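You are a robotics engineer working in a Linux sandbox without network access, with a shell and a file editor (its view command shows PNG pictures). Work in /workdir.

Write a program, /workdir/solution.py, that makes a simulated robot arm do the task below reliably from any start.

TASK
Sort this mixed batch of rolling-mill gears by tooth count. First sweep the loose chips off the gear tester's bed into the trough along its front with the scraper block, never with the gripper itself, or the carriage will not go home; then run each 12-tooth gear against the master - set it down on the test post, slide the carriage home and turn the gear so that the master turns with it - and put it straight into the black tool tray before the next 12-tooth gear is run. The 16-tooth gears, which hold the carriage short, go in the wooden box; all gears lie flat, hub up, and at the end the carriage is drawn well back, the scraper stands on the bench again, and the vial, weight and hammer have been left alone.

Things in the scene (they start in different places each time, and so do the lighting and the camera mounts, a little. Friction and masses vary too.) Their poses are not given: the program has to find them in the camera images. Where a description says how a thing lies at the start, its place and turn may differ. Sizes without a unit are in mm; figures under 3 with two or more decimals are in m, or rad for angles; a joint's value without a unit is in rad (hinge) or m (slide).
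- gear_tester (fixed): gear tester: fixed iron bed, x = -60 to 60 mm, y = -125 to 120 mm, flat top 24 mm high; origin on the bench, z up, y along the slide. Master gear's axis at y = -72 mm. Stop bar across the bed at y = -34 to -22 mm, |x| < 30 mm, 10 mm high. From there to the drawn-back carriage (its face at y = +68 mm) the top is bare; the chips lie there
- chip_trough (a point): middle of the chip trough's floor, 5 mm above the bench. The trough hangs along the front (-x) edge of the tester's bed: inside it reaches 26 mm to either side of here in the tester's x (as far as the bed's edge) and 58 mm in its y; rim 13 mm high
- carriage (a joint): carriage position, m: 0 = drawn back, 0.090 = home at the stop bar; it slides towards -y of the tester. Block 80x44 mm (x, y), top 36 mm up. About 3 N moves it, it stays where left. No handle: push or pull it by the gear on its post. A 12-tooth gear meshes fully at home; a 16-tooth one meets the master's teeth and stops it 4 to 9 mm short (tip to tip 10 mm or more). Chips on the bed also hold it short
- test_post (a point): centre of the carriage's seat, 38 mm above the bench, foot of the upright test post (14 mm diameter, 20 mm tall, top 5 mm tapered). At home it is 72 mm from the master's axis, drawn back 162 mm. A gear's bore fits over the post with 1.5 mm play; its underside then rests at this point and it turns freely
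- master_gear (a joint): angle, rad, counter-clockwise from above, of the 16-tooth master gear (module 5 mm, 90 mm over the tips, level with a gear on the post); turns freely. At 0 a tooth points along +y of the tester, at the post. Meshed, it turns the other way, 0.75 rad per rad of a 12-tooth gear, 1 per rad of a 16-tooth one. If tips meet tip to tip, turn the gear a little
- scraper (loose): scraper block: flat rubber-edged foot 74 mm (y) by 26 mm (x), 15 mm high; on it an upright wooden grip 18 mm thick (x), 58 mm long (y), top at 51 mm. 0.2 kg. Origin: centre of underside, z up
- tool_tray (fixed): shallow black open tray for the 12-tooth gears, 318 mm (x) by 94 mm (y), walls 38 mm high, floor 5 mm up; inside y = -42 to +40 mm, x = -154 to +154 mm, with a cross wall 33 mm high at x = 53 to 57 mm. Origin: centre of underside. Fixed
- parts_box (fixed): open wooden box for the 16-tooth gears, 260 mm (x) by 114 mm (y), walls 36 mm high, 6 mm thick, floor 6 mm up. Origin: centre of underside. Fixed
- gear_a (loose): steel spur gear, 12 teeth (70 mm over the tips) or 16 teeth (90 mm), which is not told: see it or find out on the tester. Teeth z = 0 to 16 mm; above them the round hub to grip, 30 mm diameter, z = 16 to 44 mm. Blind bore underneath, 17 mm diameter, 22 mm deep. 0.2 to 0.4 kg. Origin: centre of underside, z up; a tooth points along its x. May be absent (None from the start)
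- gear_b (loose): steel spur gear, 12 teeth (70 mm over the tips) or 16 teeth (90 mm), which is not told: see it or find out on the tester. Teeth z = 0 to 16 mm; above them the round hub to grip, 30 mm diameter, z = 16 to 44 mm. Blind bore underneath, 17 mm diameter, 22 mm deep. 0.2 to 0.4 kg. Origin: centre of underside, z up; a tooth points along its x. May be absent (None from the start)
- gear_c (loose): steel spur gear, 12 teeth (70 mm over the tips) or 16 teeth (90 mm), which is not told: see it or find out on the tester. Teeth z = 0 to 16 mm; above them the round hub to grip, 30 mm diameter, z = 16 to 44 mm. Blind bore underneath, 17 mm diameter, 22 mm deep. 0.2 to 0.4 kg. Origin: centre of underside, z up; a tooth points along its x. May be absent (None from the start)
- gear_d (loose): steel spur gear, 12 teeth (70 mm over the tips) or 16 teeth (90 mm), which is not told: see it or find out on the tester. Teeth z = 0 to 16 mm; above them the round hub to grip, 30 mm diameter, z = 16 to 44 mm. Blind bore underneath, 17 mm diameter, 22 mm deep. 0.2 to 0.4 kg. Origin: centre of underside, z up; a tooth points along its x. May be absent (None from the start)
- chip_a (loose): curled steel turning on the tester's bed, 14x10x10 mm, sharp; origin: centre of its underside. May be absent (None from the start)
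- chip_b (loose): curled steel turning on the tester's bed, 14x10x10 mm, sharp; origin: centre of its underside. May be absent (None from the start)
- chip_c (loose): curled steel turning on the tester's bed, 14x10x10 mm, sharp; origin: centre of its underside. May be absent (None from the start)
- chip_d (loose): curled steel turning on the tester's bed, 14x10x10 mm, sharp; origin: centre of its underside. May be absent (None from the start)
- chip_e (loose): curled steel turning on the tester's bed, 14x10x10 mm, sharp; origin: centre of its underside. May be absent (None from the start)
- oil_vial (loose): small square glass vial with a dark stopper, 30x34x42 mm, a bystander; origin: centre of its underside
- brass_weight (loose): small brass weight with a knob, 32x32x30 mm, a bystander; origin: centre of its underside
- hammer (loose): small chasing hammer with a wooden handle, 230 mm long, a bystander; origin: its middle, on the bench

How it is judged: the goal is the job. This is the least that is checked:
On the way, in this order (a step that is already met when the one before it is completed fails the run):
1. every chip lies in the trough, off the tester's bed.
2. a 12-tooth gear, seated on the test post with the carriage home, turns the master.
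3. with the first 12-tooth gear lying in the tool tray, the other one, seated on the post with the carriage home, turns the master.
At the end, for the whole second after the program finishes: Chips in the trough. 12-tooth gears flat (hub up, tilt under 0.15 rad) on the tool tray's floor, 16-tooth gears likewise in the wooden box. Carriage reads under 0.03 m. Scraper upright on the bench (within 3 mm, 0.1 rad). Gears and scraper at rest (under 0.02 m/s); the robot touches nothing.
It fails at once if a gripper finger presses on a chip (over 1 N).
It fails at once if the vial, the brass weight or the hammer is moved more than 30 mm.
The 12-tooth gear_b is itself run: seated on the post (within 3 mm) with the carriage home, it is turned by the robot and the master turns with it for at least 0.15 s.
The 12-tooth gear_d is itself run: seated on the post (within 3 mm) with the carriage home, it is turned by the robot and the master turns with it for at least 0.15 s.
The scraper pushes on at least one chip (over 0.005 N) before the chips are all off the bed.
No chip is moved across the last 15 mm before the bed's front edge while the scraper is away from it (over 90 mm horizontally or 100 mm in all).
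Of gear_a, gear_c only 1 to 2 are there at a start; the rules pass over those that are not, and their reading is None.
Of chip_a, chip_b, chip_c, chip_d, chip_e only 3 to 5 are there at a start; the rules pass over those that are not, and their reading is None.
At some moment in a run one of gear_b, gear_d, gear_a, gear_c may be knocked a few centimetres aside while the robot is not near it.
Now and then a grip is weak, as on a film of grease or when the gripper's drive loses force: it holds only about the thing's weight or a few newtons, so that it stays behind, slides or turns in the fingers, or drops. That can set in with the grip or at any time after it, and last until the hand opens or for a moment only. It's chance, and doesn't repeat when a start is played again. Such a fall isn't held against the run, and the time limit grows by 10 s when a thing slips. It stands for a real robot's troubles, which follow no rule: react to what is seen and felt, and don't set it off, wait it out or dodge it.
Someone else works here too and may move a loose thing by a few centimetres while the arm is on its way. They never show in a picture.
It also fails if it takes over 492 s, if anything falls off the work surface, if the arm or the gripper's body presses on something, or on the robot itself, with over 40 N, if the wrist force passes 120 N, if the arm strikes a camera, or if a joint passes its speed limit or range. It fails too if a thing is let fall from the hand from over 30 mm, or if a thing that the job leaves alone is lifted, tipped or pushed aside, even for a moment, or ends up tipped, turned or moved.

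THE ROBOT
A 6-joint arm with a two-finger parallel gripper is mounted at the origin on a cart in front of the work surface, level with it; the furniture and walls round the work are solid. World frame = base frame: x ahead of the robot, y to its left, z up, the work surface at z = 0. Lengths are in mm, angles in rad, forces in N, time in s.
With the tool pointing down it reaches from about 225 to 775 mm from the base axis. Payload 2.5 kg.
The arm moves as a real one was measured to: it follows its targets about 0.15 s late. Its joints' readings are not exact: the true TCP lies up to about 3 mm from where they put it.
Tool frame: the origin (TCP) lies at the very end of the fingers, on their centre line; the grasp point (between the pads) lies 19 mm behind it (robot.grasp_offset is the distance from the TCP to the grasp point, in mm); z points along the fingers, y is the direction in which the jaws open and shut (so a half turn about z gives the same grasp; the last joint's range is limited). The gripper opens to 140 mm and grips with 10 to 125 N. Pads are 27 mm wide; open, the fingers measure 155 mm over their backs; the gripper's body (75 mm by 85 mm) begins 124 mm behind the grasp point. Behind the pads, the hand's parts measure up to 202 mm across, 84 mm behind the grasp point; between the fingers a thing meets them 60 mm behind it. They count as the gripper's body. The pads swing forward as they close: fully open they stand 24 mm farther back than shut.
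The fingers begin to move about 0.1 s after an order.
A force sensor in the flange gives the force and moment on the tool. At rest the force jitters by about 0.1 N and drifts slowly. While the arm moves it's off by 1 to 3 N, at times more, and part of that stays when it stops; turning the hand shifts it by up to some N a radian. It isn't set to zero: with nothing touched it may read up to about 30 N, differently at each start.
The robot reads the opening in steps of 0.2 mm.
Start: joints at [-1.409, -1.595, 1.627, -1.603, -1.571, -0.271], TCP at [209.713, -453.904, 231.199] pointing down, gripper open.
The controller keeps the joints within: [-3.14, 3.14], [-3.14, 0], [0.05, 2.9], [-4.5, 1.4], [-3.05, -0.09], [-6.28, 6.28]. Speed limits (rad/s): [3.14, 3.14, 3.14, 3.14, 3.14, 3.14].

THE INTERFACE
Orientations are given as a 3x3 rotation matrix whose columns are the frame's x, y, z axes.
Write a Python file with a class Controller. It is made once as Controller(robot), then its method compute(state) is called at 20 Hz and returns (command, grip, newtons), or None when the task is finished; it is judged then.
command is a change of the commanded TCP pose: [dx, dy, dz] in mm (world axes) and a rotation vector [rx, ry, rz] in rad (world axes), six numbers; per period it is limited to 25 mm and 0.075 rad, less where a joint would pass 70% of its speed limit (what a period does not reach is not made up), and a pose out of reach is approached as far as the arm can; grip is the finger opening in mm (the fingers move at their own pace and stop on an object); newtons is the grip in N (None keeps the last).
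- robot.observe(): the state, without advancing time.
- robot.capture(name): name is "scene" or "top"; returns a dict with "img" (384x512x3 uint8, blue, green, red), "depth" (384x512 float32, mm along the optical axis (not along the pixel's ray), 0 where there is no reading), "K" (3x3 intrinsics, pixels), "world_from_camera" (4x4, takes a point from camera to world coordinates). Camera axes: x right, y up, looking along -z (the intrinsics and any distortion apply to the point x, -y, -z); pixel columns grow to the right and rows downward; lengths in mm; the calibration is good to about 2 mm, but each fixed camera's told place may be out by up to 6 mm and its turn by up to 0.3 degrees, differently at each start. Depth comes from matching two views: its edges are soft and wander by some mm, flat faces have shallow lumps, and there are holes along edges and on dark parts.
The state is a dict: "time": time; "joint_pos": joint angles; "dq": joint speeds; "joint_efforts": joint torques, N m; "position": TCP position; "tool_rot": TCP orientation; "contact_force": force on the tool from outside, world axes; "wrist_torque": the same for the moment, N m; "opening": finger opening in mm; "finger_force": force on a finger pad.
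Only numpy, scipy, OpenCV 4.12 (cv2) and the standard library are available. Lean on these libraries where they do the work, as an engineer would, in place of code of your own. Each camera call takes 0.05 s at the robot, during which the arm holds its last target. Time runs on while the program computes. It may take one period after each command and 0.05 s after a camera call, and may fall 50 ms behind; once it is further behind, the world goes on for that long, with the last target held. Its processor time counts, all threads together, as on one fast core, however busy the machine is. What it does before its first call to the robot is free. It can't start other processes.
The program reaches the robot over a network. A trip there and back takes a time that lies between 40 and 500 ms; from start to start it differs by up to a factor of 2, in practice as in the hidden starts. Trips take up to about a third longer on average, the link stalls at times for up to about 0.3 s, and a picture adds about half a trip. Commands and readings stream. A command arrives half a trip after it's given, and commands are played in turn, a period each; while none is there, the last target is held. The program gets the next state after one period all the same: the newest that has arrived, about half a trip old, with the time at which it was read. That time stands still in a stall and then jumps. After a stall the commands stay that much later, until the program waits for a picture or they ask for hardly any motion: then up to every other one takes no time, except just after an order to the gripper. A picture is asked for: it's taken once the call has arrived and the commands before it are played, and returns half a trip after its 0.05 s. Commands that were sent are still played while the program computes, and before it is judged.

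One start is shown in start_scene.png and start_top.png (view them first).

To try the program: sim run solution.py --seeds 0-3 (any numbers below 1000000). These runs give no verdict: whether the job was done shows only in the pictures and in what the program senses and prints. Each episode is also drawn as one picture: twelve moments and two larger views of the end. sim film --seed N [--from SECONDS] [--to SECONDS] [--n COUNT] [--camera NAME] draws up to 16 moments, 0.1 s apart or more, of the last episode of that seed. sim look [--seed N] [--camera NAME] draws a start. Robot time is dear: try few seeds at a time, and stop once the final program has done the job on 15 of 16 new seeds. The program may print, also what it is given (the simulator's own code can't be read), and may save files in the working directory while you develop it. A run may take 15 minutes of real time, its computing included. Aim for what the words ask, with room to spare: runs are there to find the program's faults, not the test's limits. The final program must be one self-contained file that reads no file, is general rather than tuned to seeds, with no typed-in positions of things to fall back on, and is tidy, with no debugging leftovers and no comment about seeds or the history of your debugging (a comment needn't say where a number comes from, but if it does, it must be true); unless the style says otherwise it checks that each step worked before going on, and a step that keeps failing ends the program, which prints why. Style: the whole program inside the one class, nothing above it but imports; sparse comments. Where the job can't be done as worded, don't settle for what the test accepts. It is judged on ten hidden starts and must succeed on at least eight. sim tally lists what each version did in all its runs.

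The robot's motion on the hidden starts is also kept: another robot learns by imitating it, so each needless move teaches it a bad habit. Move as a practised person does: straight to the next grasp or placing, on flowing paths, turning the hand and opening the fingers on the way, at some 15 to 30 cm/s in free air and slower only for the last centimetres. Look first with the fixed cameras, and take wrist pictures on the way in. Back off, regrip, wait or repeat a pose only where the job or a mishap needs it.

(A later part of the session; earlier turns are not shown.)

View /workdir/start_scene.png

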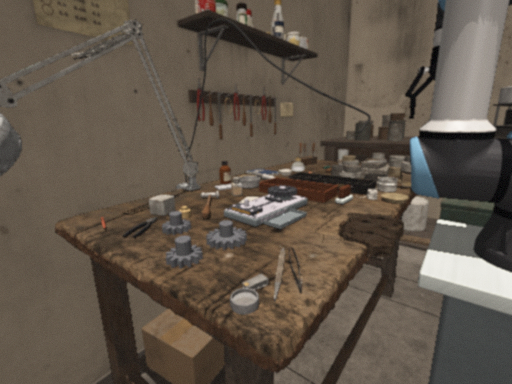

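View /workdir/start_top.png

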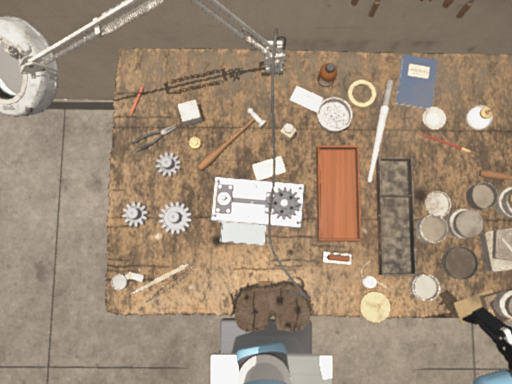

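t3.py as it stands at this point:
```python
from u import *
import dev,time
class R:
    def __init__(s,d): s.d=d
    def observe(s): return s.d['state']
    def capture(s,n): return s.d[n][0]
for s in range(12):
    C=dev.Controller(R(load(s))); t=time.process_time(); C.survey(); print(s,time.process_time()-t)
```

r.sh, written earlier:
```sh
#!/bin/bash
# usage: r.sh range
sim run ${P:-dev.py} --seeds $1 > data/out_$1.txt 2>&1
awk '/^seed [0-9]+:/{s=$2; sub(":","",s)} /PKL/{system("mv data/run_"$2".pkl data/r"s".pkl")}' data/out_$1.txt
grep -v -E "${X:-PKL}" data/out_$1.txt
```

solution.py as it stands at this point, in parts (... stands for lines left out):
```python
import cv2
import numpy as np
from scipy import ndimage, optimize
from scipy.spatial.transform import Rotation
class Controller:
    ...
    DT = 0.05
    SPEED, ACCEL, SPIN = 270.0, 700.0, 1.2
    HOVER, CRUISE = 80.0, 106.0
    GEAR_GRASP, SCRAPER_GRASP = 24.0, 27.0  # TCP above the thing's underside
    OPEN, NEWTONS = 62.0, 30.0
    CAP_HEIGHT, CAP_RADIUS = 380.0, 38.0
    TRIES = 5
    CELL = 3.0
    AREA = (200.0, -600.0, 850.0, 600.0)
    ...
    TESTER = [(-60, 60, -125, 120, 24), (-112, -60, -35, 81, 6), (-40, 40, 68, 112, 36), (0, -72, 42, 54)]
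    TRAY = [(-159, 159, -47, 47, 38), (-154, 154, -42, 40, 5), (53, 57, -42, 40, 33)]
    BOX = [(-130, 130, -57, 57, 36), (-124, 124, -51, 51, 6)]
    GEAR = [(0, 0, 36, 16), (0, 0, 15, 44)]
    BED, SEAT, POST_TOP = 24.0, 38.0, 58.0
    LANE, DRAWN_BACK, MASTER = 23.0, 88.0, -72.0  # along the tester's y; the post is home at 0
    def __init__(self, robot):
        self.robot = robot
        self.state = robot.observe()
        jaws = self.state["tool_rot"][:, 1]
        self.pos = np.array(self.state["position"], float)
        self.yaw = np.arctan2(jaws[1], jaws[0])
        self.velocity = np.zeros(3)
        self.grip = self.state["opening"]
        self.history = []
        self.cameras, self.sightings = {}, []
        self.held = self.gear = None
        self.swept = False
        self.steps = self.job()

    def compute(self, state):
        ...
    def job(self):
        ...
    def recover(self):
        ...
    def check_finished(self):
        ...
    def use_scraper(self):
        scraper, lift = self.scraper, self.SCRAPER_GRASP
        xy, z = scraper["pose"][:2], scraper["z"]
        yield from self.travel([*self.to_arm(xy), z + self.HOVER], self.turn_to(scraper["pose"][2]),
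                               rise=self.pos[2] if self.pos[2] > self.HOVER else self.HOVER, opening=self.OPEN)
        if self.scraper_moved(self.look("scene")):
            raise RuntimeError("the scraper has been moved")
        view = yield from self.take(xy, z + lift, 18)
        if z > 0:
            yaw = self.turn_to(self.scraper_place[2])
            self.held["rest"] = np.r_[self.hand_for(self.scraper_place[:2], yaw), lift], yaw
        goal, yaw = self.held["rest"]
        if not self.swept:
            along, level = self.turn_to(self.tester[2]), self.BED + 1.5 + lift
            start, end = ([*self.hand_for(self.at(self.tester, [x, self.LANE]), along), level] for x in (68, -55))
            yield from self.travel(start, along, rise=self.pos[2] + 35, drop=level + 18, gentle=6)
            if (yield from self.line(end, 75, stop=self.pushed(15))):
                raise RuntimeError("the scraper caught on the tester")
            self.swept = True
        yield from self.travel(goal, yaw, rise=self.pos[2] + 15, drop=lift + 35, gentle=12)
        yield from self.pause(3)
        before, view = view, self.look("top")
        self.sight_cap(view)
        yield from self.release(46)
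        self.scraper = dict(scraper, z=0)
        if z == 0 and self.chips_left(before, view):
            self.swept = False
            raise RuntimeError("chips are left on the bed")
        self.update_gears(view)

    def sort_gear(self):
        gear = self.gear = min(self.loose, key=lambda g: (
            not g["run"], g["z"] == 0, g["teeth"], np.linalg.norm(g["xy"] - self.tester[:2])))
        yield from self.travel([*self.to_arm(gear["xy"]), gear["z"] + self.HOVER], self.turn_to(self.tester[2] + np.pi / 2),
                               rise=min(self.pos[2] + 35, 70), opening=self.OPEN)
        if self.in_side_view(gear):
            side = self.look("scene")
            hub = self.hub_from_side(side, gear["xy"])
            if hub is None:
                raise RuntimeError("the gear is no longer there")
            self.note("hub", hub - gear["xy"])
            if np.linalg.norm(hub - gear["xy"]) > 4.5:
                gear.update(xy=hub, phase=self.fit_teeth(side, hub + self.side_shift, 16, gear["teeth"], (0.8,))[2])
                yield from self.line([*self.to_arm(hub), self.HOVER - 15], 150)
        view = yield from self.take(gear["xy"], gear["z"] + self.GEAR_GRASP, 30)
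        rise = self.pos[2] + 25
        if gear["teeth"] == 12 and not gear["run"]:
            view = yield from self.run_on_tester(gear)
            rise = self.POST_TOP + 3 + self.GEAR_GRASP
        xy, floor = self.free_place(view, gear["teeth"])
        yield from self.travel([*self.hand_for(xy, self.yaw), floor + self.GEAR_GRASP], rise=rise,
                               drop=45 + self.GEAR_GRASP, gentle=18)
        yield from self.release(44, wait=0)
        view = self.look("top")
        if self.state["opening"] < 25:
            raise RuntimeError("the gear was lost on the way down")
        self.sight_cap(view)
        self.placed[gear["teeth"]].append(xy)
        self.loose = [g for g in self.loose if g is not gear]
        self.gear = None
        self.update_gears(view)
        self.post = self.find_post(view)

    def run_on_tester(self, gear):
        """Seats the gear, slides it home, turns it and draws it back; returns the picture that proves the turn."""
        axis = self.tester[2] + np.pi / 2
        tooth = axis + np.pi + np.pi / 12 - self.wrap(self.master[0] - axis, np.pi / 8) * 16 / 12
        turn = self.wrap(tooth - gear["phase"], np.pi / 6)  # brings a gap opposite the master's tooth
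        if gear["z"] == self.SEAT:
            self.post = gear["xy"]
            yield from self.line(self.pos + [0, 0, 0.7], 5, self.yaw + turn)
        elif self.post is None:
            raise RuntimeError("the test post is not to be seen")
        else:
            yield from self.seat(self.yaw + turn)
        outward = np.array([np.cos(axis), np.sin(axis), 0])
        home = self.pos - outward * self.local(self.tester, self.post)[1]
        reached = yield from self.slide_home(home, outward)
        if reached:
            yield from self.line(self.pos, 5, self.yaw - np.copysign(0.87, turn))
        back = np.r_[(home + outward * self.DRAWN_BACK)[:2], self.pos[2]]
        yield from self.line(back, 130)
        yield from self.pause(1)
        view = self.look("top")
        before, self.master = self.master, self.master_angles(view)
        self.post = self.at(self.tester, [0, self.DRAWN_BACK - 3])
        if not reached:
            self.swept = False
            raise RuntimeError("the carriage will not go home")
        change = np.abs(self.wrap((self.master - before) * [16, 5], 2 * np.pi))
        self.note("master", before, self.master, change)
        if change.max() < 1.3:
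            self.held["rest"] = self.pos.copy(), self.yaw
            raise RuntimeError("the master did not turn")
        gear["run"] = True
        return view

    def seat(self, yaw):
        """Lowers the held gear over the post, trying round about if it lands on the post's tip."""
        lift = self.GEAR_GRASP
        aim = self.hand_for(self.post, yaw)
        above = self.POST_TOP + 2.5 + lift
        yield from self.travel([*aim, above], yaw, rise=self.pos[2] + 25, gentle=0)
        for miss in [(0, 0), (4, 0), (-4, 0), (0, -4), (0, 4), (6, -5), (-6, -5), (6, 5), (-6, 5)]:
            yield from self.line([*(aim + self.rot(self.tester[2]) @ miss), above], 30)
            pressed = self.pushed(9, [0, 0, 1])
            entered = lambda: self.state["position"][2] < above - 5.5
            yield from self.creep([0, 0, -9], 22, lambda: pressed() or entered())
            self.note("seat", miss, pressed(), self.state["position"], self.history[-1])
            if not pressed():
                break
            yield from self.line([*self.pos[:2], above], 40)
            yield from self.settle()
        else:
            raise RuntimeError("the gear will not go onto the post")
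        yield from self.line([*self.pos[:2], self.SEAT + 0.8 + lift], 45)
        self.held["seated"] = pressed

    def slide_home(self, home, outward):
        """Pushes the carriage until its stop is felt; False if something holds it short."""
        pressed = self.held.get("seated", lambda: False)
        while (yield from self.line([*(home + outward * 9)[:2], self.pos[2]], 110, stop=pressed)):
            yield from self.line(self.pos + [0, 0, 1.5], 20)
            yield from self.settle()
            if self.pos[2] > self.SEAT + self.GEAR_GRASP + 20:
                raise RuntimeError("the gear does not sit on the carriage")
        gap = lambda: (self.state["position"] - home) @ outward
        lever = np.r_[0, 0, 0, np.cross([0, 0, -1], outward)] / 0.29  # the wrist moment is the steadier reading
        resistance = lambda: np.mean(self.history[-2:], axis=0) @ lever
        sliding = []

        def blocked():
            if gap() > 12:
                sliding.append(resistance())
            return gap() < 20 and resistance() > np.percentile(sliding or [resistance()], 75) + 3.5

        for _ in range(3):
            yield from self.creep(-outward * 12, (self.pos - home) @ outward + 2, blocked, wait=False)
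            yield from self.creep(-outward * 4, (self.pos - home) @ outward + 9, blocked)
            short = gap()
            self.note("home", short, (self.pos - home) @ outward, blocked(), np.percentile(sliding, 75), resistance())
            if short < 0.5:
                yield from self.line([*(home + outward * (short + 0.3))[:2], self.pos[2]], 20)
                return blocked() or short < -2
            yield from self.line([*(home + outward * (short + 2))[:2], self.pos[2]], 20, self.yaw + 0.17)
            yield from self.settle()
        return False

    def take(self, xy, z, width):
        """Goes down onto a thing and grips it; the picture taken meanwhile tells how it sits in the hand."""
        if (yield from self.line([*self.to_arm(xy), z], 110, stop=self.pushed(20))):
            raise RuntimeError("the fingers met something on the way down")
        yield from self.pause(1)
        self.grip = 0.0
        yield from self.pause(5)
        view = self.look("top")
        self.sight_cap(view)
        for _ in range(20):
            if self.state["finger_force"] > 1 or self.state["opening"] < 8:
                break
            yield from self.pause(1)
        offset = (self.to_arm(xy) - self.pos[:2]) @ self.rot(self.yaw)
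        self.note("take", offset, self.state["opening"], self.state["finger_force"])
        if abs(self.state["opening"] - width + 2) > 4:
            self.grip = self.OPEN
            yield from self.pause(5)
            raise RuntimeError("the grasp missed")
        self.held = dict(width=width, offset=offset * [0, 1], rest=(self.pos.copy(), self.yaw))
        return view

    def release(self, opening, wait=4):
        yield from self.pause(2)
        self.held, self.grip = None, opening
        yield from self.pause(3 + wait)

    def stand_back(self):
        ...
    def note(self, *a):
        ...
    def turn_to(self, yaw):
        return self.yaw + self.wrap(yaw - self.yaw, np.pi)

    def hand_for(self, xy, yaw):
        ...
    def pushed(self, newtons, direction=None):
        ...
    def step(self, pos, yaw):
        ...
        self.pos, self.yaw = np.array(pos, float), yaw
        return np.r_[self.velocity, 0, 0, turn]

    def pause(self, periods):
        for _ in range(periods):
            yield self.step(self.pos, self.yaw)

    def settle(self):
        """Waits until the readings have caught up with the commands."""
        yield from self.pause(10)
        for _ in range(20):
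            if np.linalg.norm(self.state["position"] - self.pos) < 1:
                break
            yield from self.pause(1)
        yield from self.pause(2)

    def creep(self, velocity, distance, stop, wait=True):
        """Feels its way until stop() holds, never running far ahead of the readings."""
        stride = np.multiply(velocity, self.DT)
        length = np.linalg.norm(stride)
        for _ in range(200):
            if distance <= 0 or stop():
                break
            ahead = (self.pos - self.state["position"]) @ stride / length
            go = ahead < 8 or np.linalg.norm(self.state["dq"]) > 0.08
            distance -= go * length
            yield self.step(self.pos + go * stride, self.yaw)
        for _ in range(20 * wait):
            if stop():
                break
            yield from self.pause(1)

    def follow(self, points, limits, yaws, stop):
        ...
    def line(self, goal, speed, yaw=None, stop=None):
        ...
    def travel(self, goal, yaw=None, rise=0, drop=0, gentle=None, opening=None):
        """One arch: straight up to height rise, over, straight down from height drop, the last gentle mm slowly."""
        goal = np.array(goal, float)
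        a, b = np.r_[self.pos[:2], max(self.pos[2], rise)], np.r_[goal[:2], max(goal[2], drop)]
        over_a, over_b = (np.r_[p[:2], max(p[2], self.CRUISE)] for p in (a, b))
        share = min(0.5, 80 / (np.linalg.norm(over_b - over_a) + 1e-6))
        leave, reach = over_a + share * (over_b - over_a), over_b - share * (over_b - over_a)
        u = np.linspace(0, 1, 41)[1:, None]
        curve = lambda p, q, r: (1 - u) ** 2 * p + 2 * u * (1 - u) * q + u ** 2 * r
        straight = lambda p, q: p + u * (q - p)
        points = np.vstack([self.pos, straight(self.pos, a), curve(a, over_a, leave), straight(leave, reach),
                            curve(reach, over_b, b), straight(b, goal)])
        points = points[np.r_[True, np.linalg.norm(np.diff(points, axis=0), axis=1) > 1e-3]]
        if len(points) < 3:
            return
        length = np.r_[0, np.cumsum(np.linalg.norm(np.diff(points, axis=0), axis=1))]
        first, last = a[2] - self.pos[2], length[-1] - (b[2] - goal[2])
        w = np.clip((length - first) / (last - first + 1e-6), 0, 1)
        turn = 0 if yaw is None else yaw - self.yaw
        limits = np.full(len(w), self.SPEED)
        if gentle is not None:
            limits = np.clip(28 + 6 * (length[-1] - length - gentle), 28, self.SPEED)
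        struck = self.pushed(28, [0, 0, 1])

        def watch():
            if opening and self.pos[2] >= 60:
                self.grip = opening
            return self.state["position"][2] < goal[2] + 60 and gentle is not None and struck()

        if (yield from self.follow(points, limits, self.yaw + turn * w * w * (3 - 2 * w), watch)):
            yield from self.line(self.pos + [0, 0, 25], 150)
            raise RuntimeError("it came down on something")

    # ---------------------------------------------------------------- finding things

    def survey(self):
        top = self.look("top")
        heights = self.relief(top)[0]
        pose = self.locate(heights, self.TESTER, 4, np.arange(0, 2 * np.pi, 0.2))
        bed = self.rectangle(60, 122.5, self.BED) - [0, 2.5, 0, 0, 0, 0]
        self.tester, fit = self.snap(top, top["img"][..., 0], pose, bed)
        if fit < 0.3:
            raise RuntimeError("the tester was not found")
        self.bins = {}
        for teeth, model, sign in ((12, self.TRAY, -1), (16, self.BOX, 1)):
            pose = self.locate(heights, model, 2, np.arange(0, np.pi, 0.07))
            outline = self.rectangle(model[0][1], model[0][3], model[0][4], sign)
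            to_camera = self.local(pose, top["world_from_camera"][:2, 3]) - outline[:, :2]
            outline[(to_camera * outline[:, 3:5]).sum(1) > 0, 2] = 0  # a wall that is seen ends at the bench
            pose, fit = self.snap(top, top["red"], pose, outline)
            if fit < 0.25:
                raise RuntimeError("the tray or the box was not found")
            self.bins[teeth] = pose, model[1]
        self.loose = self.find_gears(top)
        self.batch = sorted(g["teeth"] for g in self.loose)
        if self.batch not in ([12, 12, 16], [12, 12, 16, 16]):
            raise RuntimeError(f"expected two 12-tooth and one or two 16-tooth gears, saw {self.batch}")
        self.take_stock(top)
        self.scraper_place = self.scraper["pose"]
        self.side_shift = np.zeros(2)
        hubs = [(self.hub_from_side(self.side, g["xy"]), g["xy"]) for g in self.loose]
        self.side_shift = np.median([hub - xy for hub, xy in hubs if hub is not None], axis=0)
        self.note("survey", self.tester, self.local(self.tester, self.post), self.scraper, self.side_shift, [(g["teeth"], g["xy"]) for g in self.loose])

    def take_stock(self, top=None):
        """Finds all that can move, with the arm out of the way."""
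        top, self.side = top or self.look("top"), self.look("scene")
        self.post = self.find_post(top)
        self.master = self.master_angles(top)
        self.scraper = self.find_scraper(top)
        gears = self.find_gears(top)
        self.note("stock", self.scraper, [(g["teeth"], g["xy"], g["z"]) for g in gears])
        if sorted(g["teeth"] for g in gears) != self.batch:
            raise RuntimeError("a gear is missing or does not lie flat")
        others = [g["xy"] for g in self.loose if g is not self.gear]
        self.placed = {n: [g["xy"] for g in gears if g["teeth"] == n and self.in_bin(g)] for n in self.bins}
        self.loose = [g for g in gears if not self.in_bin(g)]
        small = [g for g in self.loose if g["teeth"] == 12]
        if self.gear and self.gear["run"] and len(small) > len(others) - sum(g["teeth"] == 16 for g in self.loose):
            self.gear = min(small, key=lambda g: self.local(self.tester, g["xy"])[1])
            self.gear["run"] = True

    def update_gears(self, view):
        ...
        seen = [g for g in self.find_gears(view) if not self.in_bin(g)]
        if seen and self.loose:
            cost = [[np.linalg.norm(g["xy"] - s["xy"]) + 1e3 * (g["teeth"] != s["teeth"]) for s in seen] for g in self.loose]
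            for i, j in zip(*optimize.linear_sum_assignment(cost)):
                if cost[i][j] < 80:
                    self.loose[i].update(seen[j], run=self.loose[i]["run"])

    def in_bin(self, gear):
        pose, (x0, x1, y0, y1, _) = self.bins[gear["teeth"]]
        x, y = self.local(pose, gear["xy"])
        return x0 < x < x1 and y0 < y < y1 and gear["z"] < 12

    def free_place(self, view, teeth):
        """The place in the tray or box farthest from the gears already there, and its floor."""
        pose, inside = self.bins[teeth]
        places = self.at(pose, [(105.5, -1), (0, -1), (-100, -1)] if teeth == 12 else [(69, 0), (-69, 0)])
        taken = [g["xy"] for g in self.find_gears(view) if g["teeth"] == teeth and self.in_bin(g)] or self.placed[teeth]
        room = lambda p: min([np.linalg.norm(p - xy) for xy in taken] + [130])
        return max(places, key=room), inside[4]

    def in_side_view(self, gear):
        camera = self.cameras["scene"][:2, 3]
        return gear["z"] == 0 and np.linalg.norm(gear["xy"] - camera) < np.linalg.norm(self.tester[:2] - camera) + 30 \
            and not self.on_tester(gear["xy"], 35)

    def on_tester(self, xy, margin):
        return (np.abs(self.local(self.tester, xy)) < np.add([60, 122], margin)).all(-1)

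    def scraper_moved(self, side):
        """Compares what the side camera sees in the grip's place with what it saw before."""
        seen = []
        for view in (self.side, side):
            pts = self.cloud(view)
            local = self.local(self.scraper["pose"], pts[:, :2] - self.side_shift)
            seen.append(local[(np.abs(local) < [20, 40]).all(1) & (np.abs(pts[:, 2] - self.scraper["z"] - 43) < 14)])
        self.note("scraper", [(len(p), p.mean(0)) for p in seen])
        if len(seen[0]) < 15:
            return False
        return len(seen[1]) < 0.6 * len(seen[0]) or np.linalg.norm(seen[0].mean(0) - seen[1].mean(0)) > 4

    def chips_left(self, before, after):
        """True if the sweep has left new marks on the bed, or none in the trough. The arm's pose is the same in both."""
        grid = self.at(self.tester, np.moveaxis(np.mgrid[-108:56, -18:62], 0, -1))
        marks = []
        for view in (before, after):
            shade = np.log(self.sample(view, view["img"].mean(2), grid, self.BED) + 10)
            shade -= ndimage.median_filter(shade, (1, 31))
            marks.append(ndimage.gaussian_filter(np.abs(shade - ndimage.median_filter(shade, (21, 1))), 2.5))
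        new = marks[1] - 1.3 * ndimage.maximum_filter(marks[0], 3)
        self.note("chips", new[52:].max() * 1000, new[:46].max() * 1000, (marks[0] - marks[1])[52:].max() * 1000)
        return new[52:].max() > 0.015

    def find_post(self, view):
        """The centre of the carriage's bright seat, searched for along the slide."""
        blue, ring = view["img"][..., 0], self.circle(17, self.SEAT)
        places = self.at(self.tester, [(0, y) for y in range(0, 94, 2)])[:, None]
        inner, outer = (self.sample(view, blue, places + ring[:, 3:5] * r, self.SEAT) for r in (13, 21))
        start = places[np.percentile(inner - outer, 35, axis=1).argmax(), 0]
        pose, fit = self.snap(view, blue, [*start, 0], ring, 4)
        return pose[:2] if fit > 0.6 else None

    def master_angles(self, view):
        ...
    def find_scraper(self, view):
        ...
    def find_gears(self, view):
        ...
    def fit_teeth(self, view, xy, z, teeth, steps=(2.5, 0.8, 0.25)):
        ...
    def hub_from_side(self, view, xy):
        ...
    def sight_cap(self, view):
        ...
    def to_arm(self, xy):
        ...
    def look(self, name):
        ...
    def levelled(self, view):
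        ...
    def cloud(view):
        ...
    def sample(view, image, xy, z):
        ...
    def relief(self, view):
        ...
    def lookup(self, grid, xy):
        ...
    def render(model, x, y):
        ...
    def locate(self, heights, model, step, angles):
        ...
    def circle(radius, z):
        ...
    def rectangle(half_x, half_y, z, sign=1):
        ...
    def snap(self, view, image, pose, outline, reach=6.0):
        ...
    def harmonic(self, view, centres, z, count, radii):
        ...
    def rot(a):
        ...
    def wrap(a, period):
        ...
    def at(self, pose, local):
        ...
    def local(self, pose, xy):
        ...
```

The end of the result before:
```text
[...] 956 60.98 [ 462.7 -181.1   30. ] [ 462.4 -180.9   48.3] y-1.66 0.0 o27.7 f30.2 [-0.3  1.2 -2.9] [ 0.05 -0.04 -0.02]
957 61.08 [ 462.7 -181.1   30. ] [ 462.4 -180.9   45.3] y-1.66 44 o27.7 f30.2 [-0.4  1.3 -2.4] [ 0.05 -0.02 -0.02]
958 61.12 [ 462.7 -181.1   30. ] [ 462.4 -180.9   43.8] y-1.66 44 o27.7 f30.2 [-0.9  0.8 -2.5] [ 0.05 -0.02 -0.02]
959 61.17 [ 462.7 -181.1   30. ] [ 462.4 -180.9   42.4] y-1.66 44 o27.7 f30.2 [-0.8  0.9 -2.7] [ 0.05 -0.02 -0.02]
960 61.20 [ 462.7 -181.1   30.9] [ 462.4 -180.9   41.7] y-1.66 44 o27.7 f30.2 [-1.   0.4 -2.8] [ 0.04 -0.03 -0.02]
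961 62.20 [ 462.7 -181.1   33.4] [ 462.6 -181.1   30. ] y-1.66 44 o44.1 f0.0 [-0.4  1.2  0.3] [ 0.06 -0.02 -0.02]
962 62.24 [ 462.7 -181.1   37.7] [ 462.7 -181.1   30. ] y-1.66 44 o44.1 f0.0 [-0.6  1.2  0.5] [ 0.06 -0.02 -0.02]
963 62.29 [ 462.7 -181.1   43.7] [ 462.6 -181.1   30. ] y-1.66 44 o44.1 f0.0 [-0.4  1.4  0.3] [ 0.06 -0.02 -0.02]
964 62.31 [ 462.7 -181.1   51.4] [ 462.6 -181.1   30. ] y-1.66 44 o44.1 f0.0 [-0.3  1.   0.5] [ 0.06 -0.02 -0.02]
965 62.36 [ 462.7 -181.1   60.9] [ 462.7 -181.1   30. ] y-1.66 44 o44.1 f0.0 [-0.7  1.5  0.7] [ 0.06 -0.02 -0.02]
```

```bash
cd /workdir; cat > probe.py <<'E'
import numpy as np
_ns={}
exec(open('/workdir/solution.py').read(),_ns)
class Controller(_ns['Controller']):
    def job(s):
        s.grip=0
        yield from s.pause(7)
        yield from s.travel([738,-295,45],-np.pi/2)
        yield from s.settle()
        f=s.pushed(6)
        yield from s.creep([0,0,-10],45,f)
        print(s.state['position'],s.pos,f())
        yield from s.line(s.pos+[0,0,40],100)
E
sim run probe.py --seeds 1
```

```text
seed 1: ran (8.9 s)
  peaks (forces smoothed over 0.04 s; joint_speed as a share of its limit): {'wrist_N': 48.78, 'joint_speed': 0.21}
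  printed:
    [ 738.05943592 -295.09352379   18.52808166] [ 738. -295.   13.] True
seed 1 drawn, picture: /workdir/pics/film_21_1.png
1 run
```

```bash
cd /workdir; cat > edit.py <<'E'
s=open('solution.py').read()
def R(a,b,n=1):
    global s
    assert s.count(a)>=1,a
    s=s.replace(a,b)
def between(a,b,new):
    global s
    i=s.index(a); j=s.index(b,i); s=s[:i]+new+s[j:]
R("self.yaw = np.arctan2(jaws[1], jaws[0])","self.yaw = np.arctan2(jaws[1], jaws[0])\n        self.mid_yaw = self.yaw + 1.0  # about the middle of the last joint's range over the bench")
R('''        return self.yaw + self.wrap(yaw - self.yaw, np.pi)
''','''        """The nearer of the two equal hand angles, unless it winds the last joint up too far."""
        yaw = self.yaw + self.wrap(yaw - self.yaw, np.pi)
        return yaw if abs(yaw - self.mid_yaw) < 3.8 else yaw - np.copysign(np.pi, yaw - self.mid_yaw)
''')
R('''            raise RuntimeError("the scraper has been moved")
''','''            raise RuntimeError("the scraper has been moved")
        if not self.sightings:
            self.sight_cap(self.look("top"))
''')
between('''        gear = self.gear = min(''','''        yield from self.travel([*self.to_arm(gear''','''        # A gear that is under way comes first, then the outermost, which a knock could send over the edge.
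        gear = self.gear = max(self.loose, key=lambda g: (
            g["run"], g["z"] > 0, self.local(self.tester, g["xy"])[1] + 8 * g["teeth"]))
''')
R('''        self.held["seated"] = pressed
''','''        self.held["seated"] = pressed
        yield from self.firm_up()
''')
R('''        if reached:
''','''        yield from self.firm_up()
        if reached:
''')
R("(home + outward * 9)[:2]","(home + outward * 7)[:2]")
R('''            yield from self.creep(-outward * 12, (self.pos - home) @ outward + 2, blocked, wait=False)
            yield from self.creep(-outward * 4, (self.pos - home) @ outward + 9, blocked)
''','''            yield from self.creep(-outward * 16, (self.pos - home) @ outward + 4.5, blocked, wait=False)
            yield from self.creep(-outward * 3, (self.pos - home) @ outward + 9, blocked)
''')
R('''    def release(self''','''    def weak(self):
        return self.held is not None and self.state["finger_force"] < self.NEWTONS / 2

    def firm_up(self):
        """Grips afresh if the grip has gone weak; the thing must be resting on something."""
        if self.weak():
            print(f"{self.state['time']:.1f} s: weak grip, gripping afresh")
            self.grip = self.held["width"] + 12
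            yield from self.pause(5)
            self.grip = 0.0
            yield from self.until(lambda: self.state["opening"] > self.held["width"] + 3)
            yield from self.until(lambda: not self.weak())

    def release(self''')
R('''        for _ in range(20):
            if self.state["finger_force"] > 1 or self.state["opening"] < 8:
                break
            yield from self.pause(1)
''','''        yield from self.until(lambda: self.state["finger_force"] > 1 or self.state["opening"] < 8)
''')
between('''    def settle(self)''','''    def creep''','''    def until(self, test):
        for _ in range(24):
            if test():
                break
            yield from self.pause(1)

    def settle(self):
        """Waits until the readings have caught up with the commands."""
        yield from self.pause(10)
        yield from self.until(lambda: np.linalg.norm(self.state["position"] - self.pos) < 1)
        yield from self.pause(2)

''')
R('''        for _ in range(20 * wait):
            if stop():
                break
            yield from self.pause(1)
''','''        if wait:
            yield from self.until(stop)
''')
between('''        struck = self.pushed(28''','''    # ---------------------------------------------------------------- finding''','''        yaws = self.yaw + turn * w * w * (3 - 2 * w)
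        struck = self.pushed(28, [0, 0, 1])
        leaving = lambda: np.linalg.norm(self.pos - points[0]) < 16

        def watch():
            if opening and self.pos[2] >= 60:
                self.grip = opening
            if leaving():
                return self.weak()
            return gentle is not None and self.state["position"][2] < goal[2] + 60 and struck()

        for _ in range(self.TRIES):
            if not (yield from self.follow(points, limits, yaws, watch)):
                return
            if not leaving():
                yield from self.line(self.pos + [0, 0, 25], 150)
                raise RuntimeError("it came down on something")
            yield from self.line(points[0], 100, yaws[0])
            yield from self.firm_up()
        raise RuntimeError("the grip stays weak")

''')
R('''            self.bins[teeth] = pose, model[1]
''','''            x0, x1, y0, y1, floor = model[1]
            grid = self.at(pose, np.mgrid[x0:x1:3, y0:y1:3].reshape(2, -1).T)
            shade = self.sample(top, top["img"][..., 0], grid, floor + 10)
            self.bins[teeth] = dict(pose=pose, inside=model[1], clutter=grid[shade > np.median(shade) + 75])
            self.note("bin", pose, fit, self.local(pose, self.bins[teeth]["clutter"]).round().tolist()[::4])
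''')
between('''    def in_bin(''','''    def in_side_view''','''    def in_bin(self, gear):
        home = self.bins[gear["teeth"]]
        x0, x1, y0, y1, _ = home["inside"]
        x, y = self.local(home["pose"], gear["xy"])
        return x0 < x < x1 and y0 < y < y1 and gear["z"] < 12

    def free_place(self, view, teeth):
        """A place in the tray or box, near the robot but clear of gears and clutter, and the floor's height."""
        home, radius = self.bins[teeth], 2.5 * teeth + 5
        along = np.r_[-111:12:3, 102:110:3] if teeth == 12 else np.r_[-72:73:3]
        places = self.at(home["pose"], np.c_[along, along * 0 + np.mean(home["inside"][2:4])])
        taken = [g["xy"] for g in self.find_gears(view) if g["teeth"] == teeth and self.in_bin(g)] or self.placed[teeth]
        room = np.full(len(places), 36.0)
        for xy in taken:
            room = np.minimum(room, np.linalg.norm(places - xy, axis=1) - 2 * radius)
        cluttered = (np.linalg.norm(places[:, None] - home["clutter"], axis=2) < radius + 2).any(1)
        best = np.argmax(np.where(cluttered, np.minimum(room, 4), room) - np.linalg.norm(places, axis=1) / 1000)
        if room[best] < 2:
            raise RuntimeError("there is no room for the gear")
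        return places[best], home["inside"][4]

''')
R('''        self.loose = [g for g in gears if not self.in_bin(g)]
''','''        self.loose = [g for g in gears if not self.in_bin(g)]
        for g in gears:
            crowding = g["teeth"] == 16 and self.batch.count(16) > len(self.placed[16])
            if crowding and self.in_bin(g) and abs(self.local(self.bins[16]["pose"], g["xy"])[0]) < 25:
                self.loose.append(g)
''')
R('''taken = [g["xy"] for g in self.find_gears(view) if g["teeth"] == teeth and self.in_bin(g)] or self.placed[teeth]
''','''taken = [g["xy"] for g in self.find_gears(view) if g["teeth"] == teeth and self.in_bin(g)] or self.placed[teeth]
        taken = [xy for xy in taken if np.linalg.norm(xy - self.gear["xy"]) > 15]
''')
between('''    def chips_left(''','''    def find_post''','''    def chips_left(self, before, after):
        """True if the sweep has left new marks on the bed. The arm's pose is the same in both pictures."""
        grid = self.at(self.tester, np.moveaxis(np.mgrid[-56:56, -18:62], 0, -1))
        marks = []
        for view in (before, after):
            shade = np.log(self.sample(view, view["img"].mean(2), grid, self.BED) + 10)
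            shade -= ndimage.median_filter(shade, (1, 31))
            marks.append(ndimage.gaussian_filter(np.abs(shade - ndimage.median_filter(shade, (21, 1))), 2.5))
        shaded = ndimage.maximum_filter(shade < -0.3, 15)  # by the hand or the edge of its shadow
        new = (marks[1] - 1.3 * ndimage.maximum_filter(marks[0], 3)) * ~shaded
        self.note("chips", new.max() * 1000, shaded.mean())
        return new.max() > 0.016

''')
open('solution.py','w').write(s)
E
python3 edit.py; export OMP_NUM_THREADS=1 OPENBLAS_NUM_THREADS=1; python3 t3.py | grep bin; X='PKL|cap|stock|survey|drawn' ./r.sh 5-10
```

```text
3.4[0] bin [ 487.23 -169.84   -0.01] 0.77 []
3.4[0] bin [ 545.53 -329.03   -0.01] 0.87 []
3.1[0] bin [ 543.81 -316.94    0.03] 0.56 [[128.0, 33.0], [134.0, 30.0], [137.0, 33.0], [140.0, 36.0], [143.0, 36.0], [146.0, 36.0], [149.0, 36.0]]
3.1[0] bin [ 535.18 -189.66   -0.02] 0.83 []
4.0[0] bin [ 532.03 -323.87    0.04] 0.64 []
4.0[0] bin [ 548.85 -183.78    3.11] 0.9 []
4.6[0] bin [ 524.44 -323.82    0.  ] 0.65 []
4.6[0] bin [ 534.48 -180.79    3.11] 0.9 []
4.5[0] bin [ 537.37 -170.97   -0.02] 0.75 []
4.5[0] bin [ 513.09 -316.98   -0.01] 0.73 [[110.0, 48.0], [119.0, 48.0]]
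4.1[0] bin [ 514.81 -322.73    0.  ] 0.65 []
4.1[0] bin [ 580.58 -172.3     0.02] 0.94 []
4.7[0] bin [ 506.68 -328.4     0.03] 0.61 []
4.7[0] bin [ 565.4  -190.64    3.14] 0.81 []
4.6[0] bin [ 546.35 -326.52   -0.01] 0.6 []
4.6[0] bin [ 529.69 -193.33    0.02] 0.88 []
3.4[0] bin [ 552.96 -194.08    6.25] 0.71 []
3.4[0] bin [ 534.69 -330.99    6.26] 0.76 []
3.3[0] bin [ 508.27 -328.17   -0.04] 0.59 []
3.3[0] bin [ 534.89 -187.93    3.14] 0.85 []
3.5[0] bin [ 524.17 -325.75    0.02] 0.66 [[152.0, 33.0]]
3.5[0] bin [ 566.96 -186.09    3.14] 0.95 []
4.8[0] bin [ 491.19 -175.05    0.01] 0.74 []
4.8[0] bin [ 515.25 -328.86    3.11] 0.88 []
seed 5: ran (73.77 s, 1.24 s of it while the program computed)
  peaks (forces smoothed over 0.04 s; joint_speed as a share of its limit): {'wrist_N': 17.03, 'joint_speed': 0.47}; upsets: ['gear_c knocked at 56.0 s']
  printed:
    0.5[0] bin [ 514.81 -322.73    0.  ] 0.65 []
    0.5[0] bin [ 580.58 -172.3     0.02] 0.94 []
    5.0[47] scraper [(80, array([4.88, 7.98])), (82, array([4.53, 5.89]))]
    7.4[66] take [0.05 0.1 ] 16.52 34.52
    14.3[190] chips 0.25 0.0
    17.4[235] hub [ 0.54 -1.79]
    19.1[255] take [ 2.31 -1.23] 27.95 30.32
    22.3[318] seat (0, 0) False [596.17 133.03  78.81] [ 0.1  -9.77 -4.05 -0.67 -0.05  0.19]
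    25.1[373] home -3.34 -6.8 True 2.93 7.75
    27.8[412] master [0.14 0.61] [-0.06  0.11] [3.14 2.51]
    36.1[546] hub [-0.25 -0.31]
    38.0[566] take [-1.1 -0.8] 27.95 29.92
    45.7[688] hub [-0.97  0.83]
    47.5[708] take [ 0.19 -0.26] 27.95 30.28
    48.4 s: it slipped from the fingers
    54.4[800] hub [-0.01  0.67]
    56.3[820] take [-0.13 -0.09] 27.95 30.22
    58.9[873] seat (0, 0) False [593.22 131.29  78.63] [ -0.45 -11.58  -3.87  -0.73  -0.01   0.31]
    61.9[932] home -4.42 -7.4 True 2.73 6.23
    64.5[970] master [-0.09  0.01] [0.17 0.28] [2.08 1.37]
    Done: bed swept, 12-tooth gears run, all gears sorted.
seed 6: ran (67.59 s, 1.12 s of it while the program computed)
  peaks (forces smoothed over 0.04 s; joint_speed as a share of its limit): {'wrist_N': 18.12, 'joint_speed': 0.55}; upsets: ['gear_b knocked at 22.2 s']
  printed:
    0.6[0] bin [ 506.68 -328.4     0.03] 0.61 []
    0.6[0] bin [ 565.4  -190.64    3.14] 0.81 []
    5.0[44] scraper [(119, array([5.43, 1.46])), (124, array([4.83, 0.89]))]
    7.7[63] take [-0.2   0.08] 16.52 34.55
    15.3[197] chips 0.97 0.07
    18.5[243] hub [-0.43 -1.04]
    20.4[263] take [-1.45 -0.93] 27.95 30.03
    23.3[321] seat (0, 0) False [546.41 122.78  78.98] [-3.62  1.47 -0.73  0.08  0.04  0.11]
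    26.0[375] home -3.59 -6.5 True 5.52 10.21
    28.8[413] master [-0.04 -0.11] [0.13 0.53] [2.71 3.06]
    37.6[554] hub [-0.65 -0.08]
    39.5[574] take [-0.44  1.29] 27.95 30.24
    42.5[635] seat (0, 0) False [547.89 122.94  78.87] [-1.57  3.2  -1.79  0.12  0.02  0.09]
    45.3[690] home -3.31 -6.5 True 5.71 10.03
    48.1[729] master [0.13 0.53] [-0.07 -0.16] [2.95 2.81]
    56.1[855] hub [-0.65  0.8 ]
    58.0[875] take [ 0.29 -0.02] 27.95 29.83
    Done: bed swept, 12-tooth gears run, all gears sorted.
seed 7: ran (84.48 s, 1.38 s of it while the program computed)
  peaks (forces smoothed over 0.04 s; joint_speed as a share of its limit): {'wrist_N': 61.58, 'joint_speed': 0.37}; upsets: ['gear_d knocked at 52.3 s']
  printed:
    0.6[0] bin [ 546.35 -326.52   -0.01] 0.6 []
    0.6[0] bin [ 529.69 -193.33    0.02] 0.88 []
    5.1[44] scraper [(136, array([2.9 , 4.67])), (126, array([3.47, 5.  ]))]
    7.8[63] take [ 0.27 -0.05] 16.52 34.29
    15.8[203] chips 1.33 0.0
    19.0[251] hub [ 0.7 -0.1]
    20.9[271] take [1.63 1.73] 27.95 30.34
    29.6[409] hub [ 0.19 -0.07]
    31.4[429] take [ 0.01 -0.85] 27.95 30.04
    34.4[489] seat (0, 0) False [586.11 128.65  78.77] [ 0.32 -5.22 -2.08 -0.12 -0.04 -0.07]
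    43.1[663] home -3.22 -6.95 True 4.45 8.2
    46.1[702] master [ 0.14 -0.49] [-0.08  0.04] [2.84 2.66]
    54.2[829] hub [-0.67  0.42]
    56.1[849] take [-0.54 -0.01] 27.95 29.85
    63.7[965] hub [-1.34 -0.58]
    65.5[985] take [-0.49 -0.2 ] 29.17 9.87
    65.5 s: weak grip, gripping afresh
    69.0[1055] seat (0, 0) False [585.09 128.99  78.92] [-0.01 -5.45 -1.1  -0.12 -0.03 -0.07]
    71.9[1113] home -3.71 -7.1 True 4.95 9.12
    74.7[1152] master [-0.08  0.04] [ 0.14 -0.39] [2.86 2.12]
    Done: bed swept, 12-tooth gears run, all gears sorted.
seed 8: ran (65.15 s, 1.33 s of it while the program computed)
  peaks (forces smoothed over 0.04 s; joint_speed as a share of its limit): {'wrist_N': 14.38, 'joint_speed': 0.38}; upsets: ['gear_b was moved 16 mm at 14.4 s', 'gear_a knocked at 15.6 s']
  printed:
    0.4[0] bin [ 552.96 -194.08    6.25] 0.71 []
    0.4[0] bin [ 534.69 -330.99    6.26] 0.76 []
    4.6[44] scraper [(44, array([-0.88, 15.15])), (58, array([0.27, 8.96]))]
    4.6 s: the scraper has been moved
    8.9[92] scraper [(53, array([-0.42,  9.11])), (56, array([0.21, 8.68]))]
    11.0[111] take [-0.01 -0.13] 16.52 34.59
    17.6[234] chips 0.06 0.0
    21.0[287] hub [-0.19 -0.19]
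    22.7[307] take [ 0.47 -0.75] 27.95 30.37
    31.5[457] hub [-0.23 -1.09]
    33.1[477] take [-1.08 -0.08] 27.95 29.76
    35.5[525] seat (0, 0) False [564.54 130.43  78.97] [ 7.78  0.83  4.85  0.04  0.09 -0.06]
    38.2[578] home -3.69 -6.65 True 5.5 9.25
    40.8[616] master [ 0.09 -0.3 ] [-0.09  0.32] [2.85 3.08]
    47.6[725] hub [-0.04  0.23]
    49.2[745] take [-0.56 -0.36] 27.95 29.86
    51.5[792] seat (0, 0) False [564.56 130.    78.58] [ 7.83  1.47  4.07  0.03  0.08 -0.07]
    54.3[847] home -4.2 -6.95 True 5.42 8.94
    56.8[885] master [-0.09  0.32] [ 0.12 -0.37] [3.   2.84]
    Done: bed swept, 12-tooth gears run, all gears sorted.
seed 9: ran (70.33 s, 1.4 s of it while the program computed)
  peaks (forces smoothed over 0.04 s; joint_speed as a share of its limit): {'wrist_N': 14.61, 'joint_speed': 0.37}; upsets: ['gear_b was moved 22 mm at 15.4 s', 'gear_c knocked at 41.7 s']
  printed:
    0.4[0] bin [ 508.27 -328.17   -0.04] 0.59 []
    0.4[0] bin [ 534.89 -187.93    3.14] 0.85 []
    4.5[44] scraper [(77, array([-2.36,  8.16])), (71, array([-1.08,  6.07]))]
    6.7[63] take [0.16 0.08] 16.73 31.35
    13.3[185] chips 4.15 0.0
    16.3[232] hub [-19.48  -9.54]
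    18.2[257] take [-1.61 -2.1 ] 27.95 30.2
    20.9[311] seat (0, 0) False [525.9  139.65  78.71] [-4.45  0.59 -7.21 -0.06 -0.11  0.05]
    23.7[368] home -4.5 -7.25 True 4.94 9.14
    26.2[406] master [-0.15 -0.31] [0.03 0.33] [2.83 3.05]
    34.2[537] hub [-0.12 -0.14]
    35.8[557] take [-0.41 -0.11] 27.95 30.12
    43.2[678] hub [0.61 1.44]
    44.8[698] take [-0.49 -0.22] 27.95 30.32
    51.9[813] hub [ 0.67 -0.16]
    53.5[833] take [-0.09  0.02] 27.95 30.09
    55.9[880] seat (0, 0) False [523.9  140.45  78.61] [-4.76  0.41 -7.96 -0.06 -0.13  0.04]
    58.9[940] home -4.92 -7.55 True 4.95 8.66
    61.5[978] master [0.03 0.33] [-0.13 -0.3 ] [2.47 3.09]
    Done: bed swept, 12-tooth gears run, all gears sorted.
seed 10: ran (71.68 s, 1.19 s of it while the program computed)
  peaks (forces smoothed over 0.04 s; joint_speed as a share of its limit): {'wrist_N': 71.79, 'joint_speed': 0.48}; upsets: ['gear_d knocked at 19.5 s']
  printed:
    0.4[0] bin [ 524.17 -325.75    0.02] 0.66 [[152.0, 33.0]]
    0.4[0] bin [ 566.96 -186.09    3.14] 0.95 []
    4.4[42] scraper [(112, array([ 3.9 , -1.48])), (111, array([ 4.92, -2.57]))]
    6.6[61] take [-0.04  0.03] 16.73 31.45
    13.5[186] chips 1.29 0.0
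    17.2[247] take [1.52 0.84] 27.74 29.89
    17.5 s: weak grip, gripping afresh
    26.1[396] hub [-0.03  0.16]
    27.8[416] take [-0.51  0.32] 27.95 30.3
    35.9[550] hub [-1.17  1.82]
    37.6[570] take [-0.74  0.4 ] 27.95 30.15
    40.3[624] seat (0, 0) False [549.96 139.31  78.83] [ 6.84 13.01  4.87 -0.11 -0.1   0.25]
    43.1[680] home -3.78 -6.8 True 4.74 8.91
    45.6[718] master [-0.06 -0.12] [0.17 0.51] [2.66 3.1 ]
    53.5[847] hub [-0.41  1.21]
    55.1[867] take [ 0.17 -0.03] 27.95 30.12
    57.5[914] seat (0, 0) False [549.87 136.88  78.74] [ 6.41 13.55  5.46 -0.08 -0.11  0.2 ]
    60.2[969] home -3.83 -6.8 True 4.97 8.84
    62.8[1007] master [0.17 0.51] [-0.01  0.  ] [2.78 2.55]
    Done: bed swept, 12-tooth gears run, all gears sorted.
6 run
```

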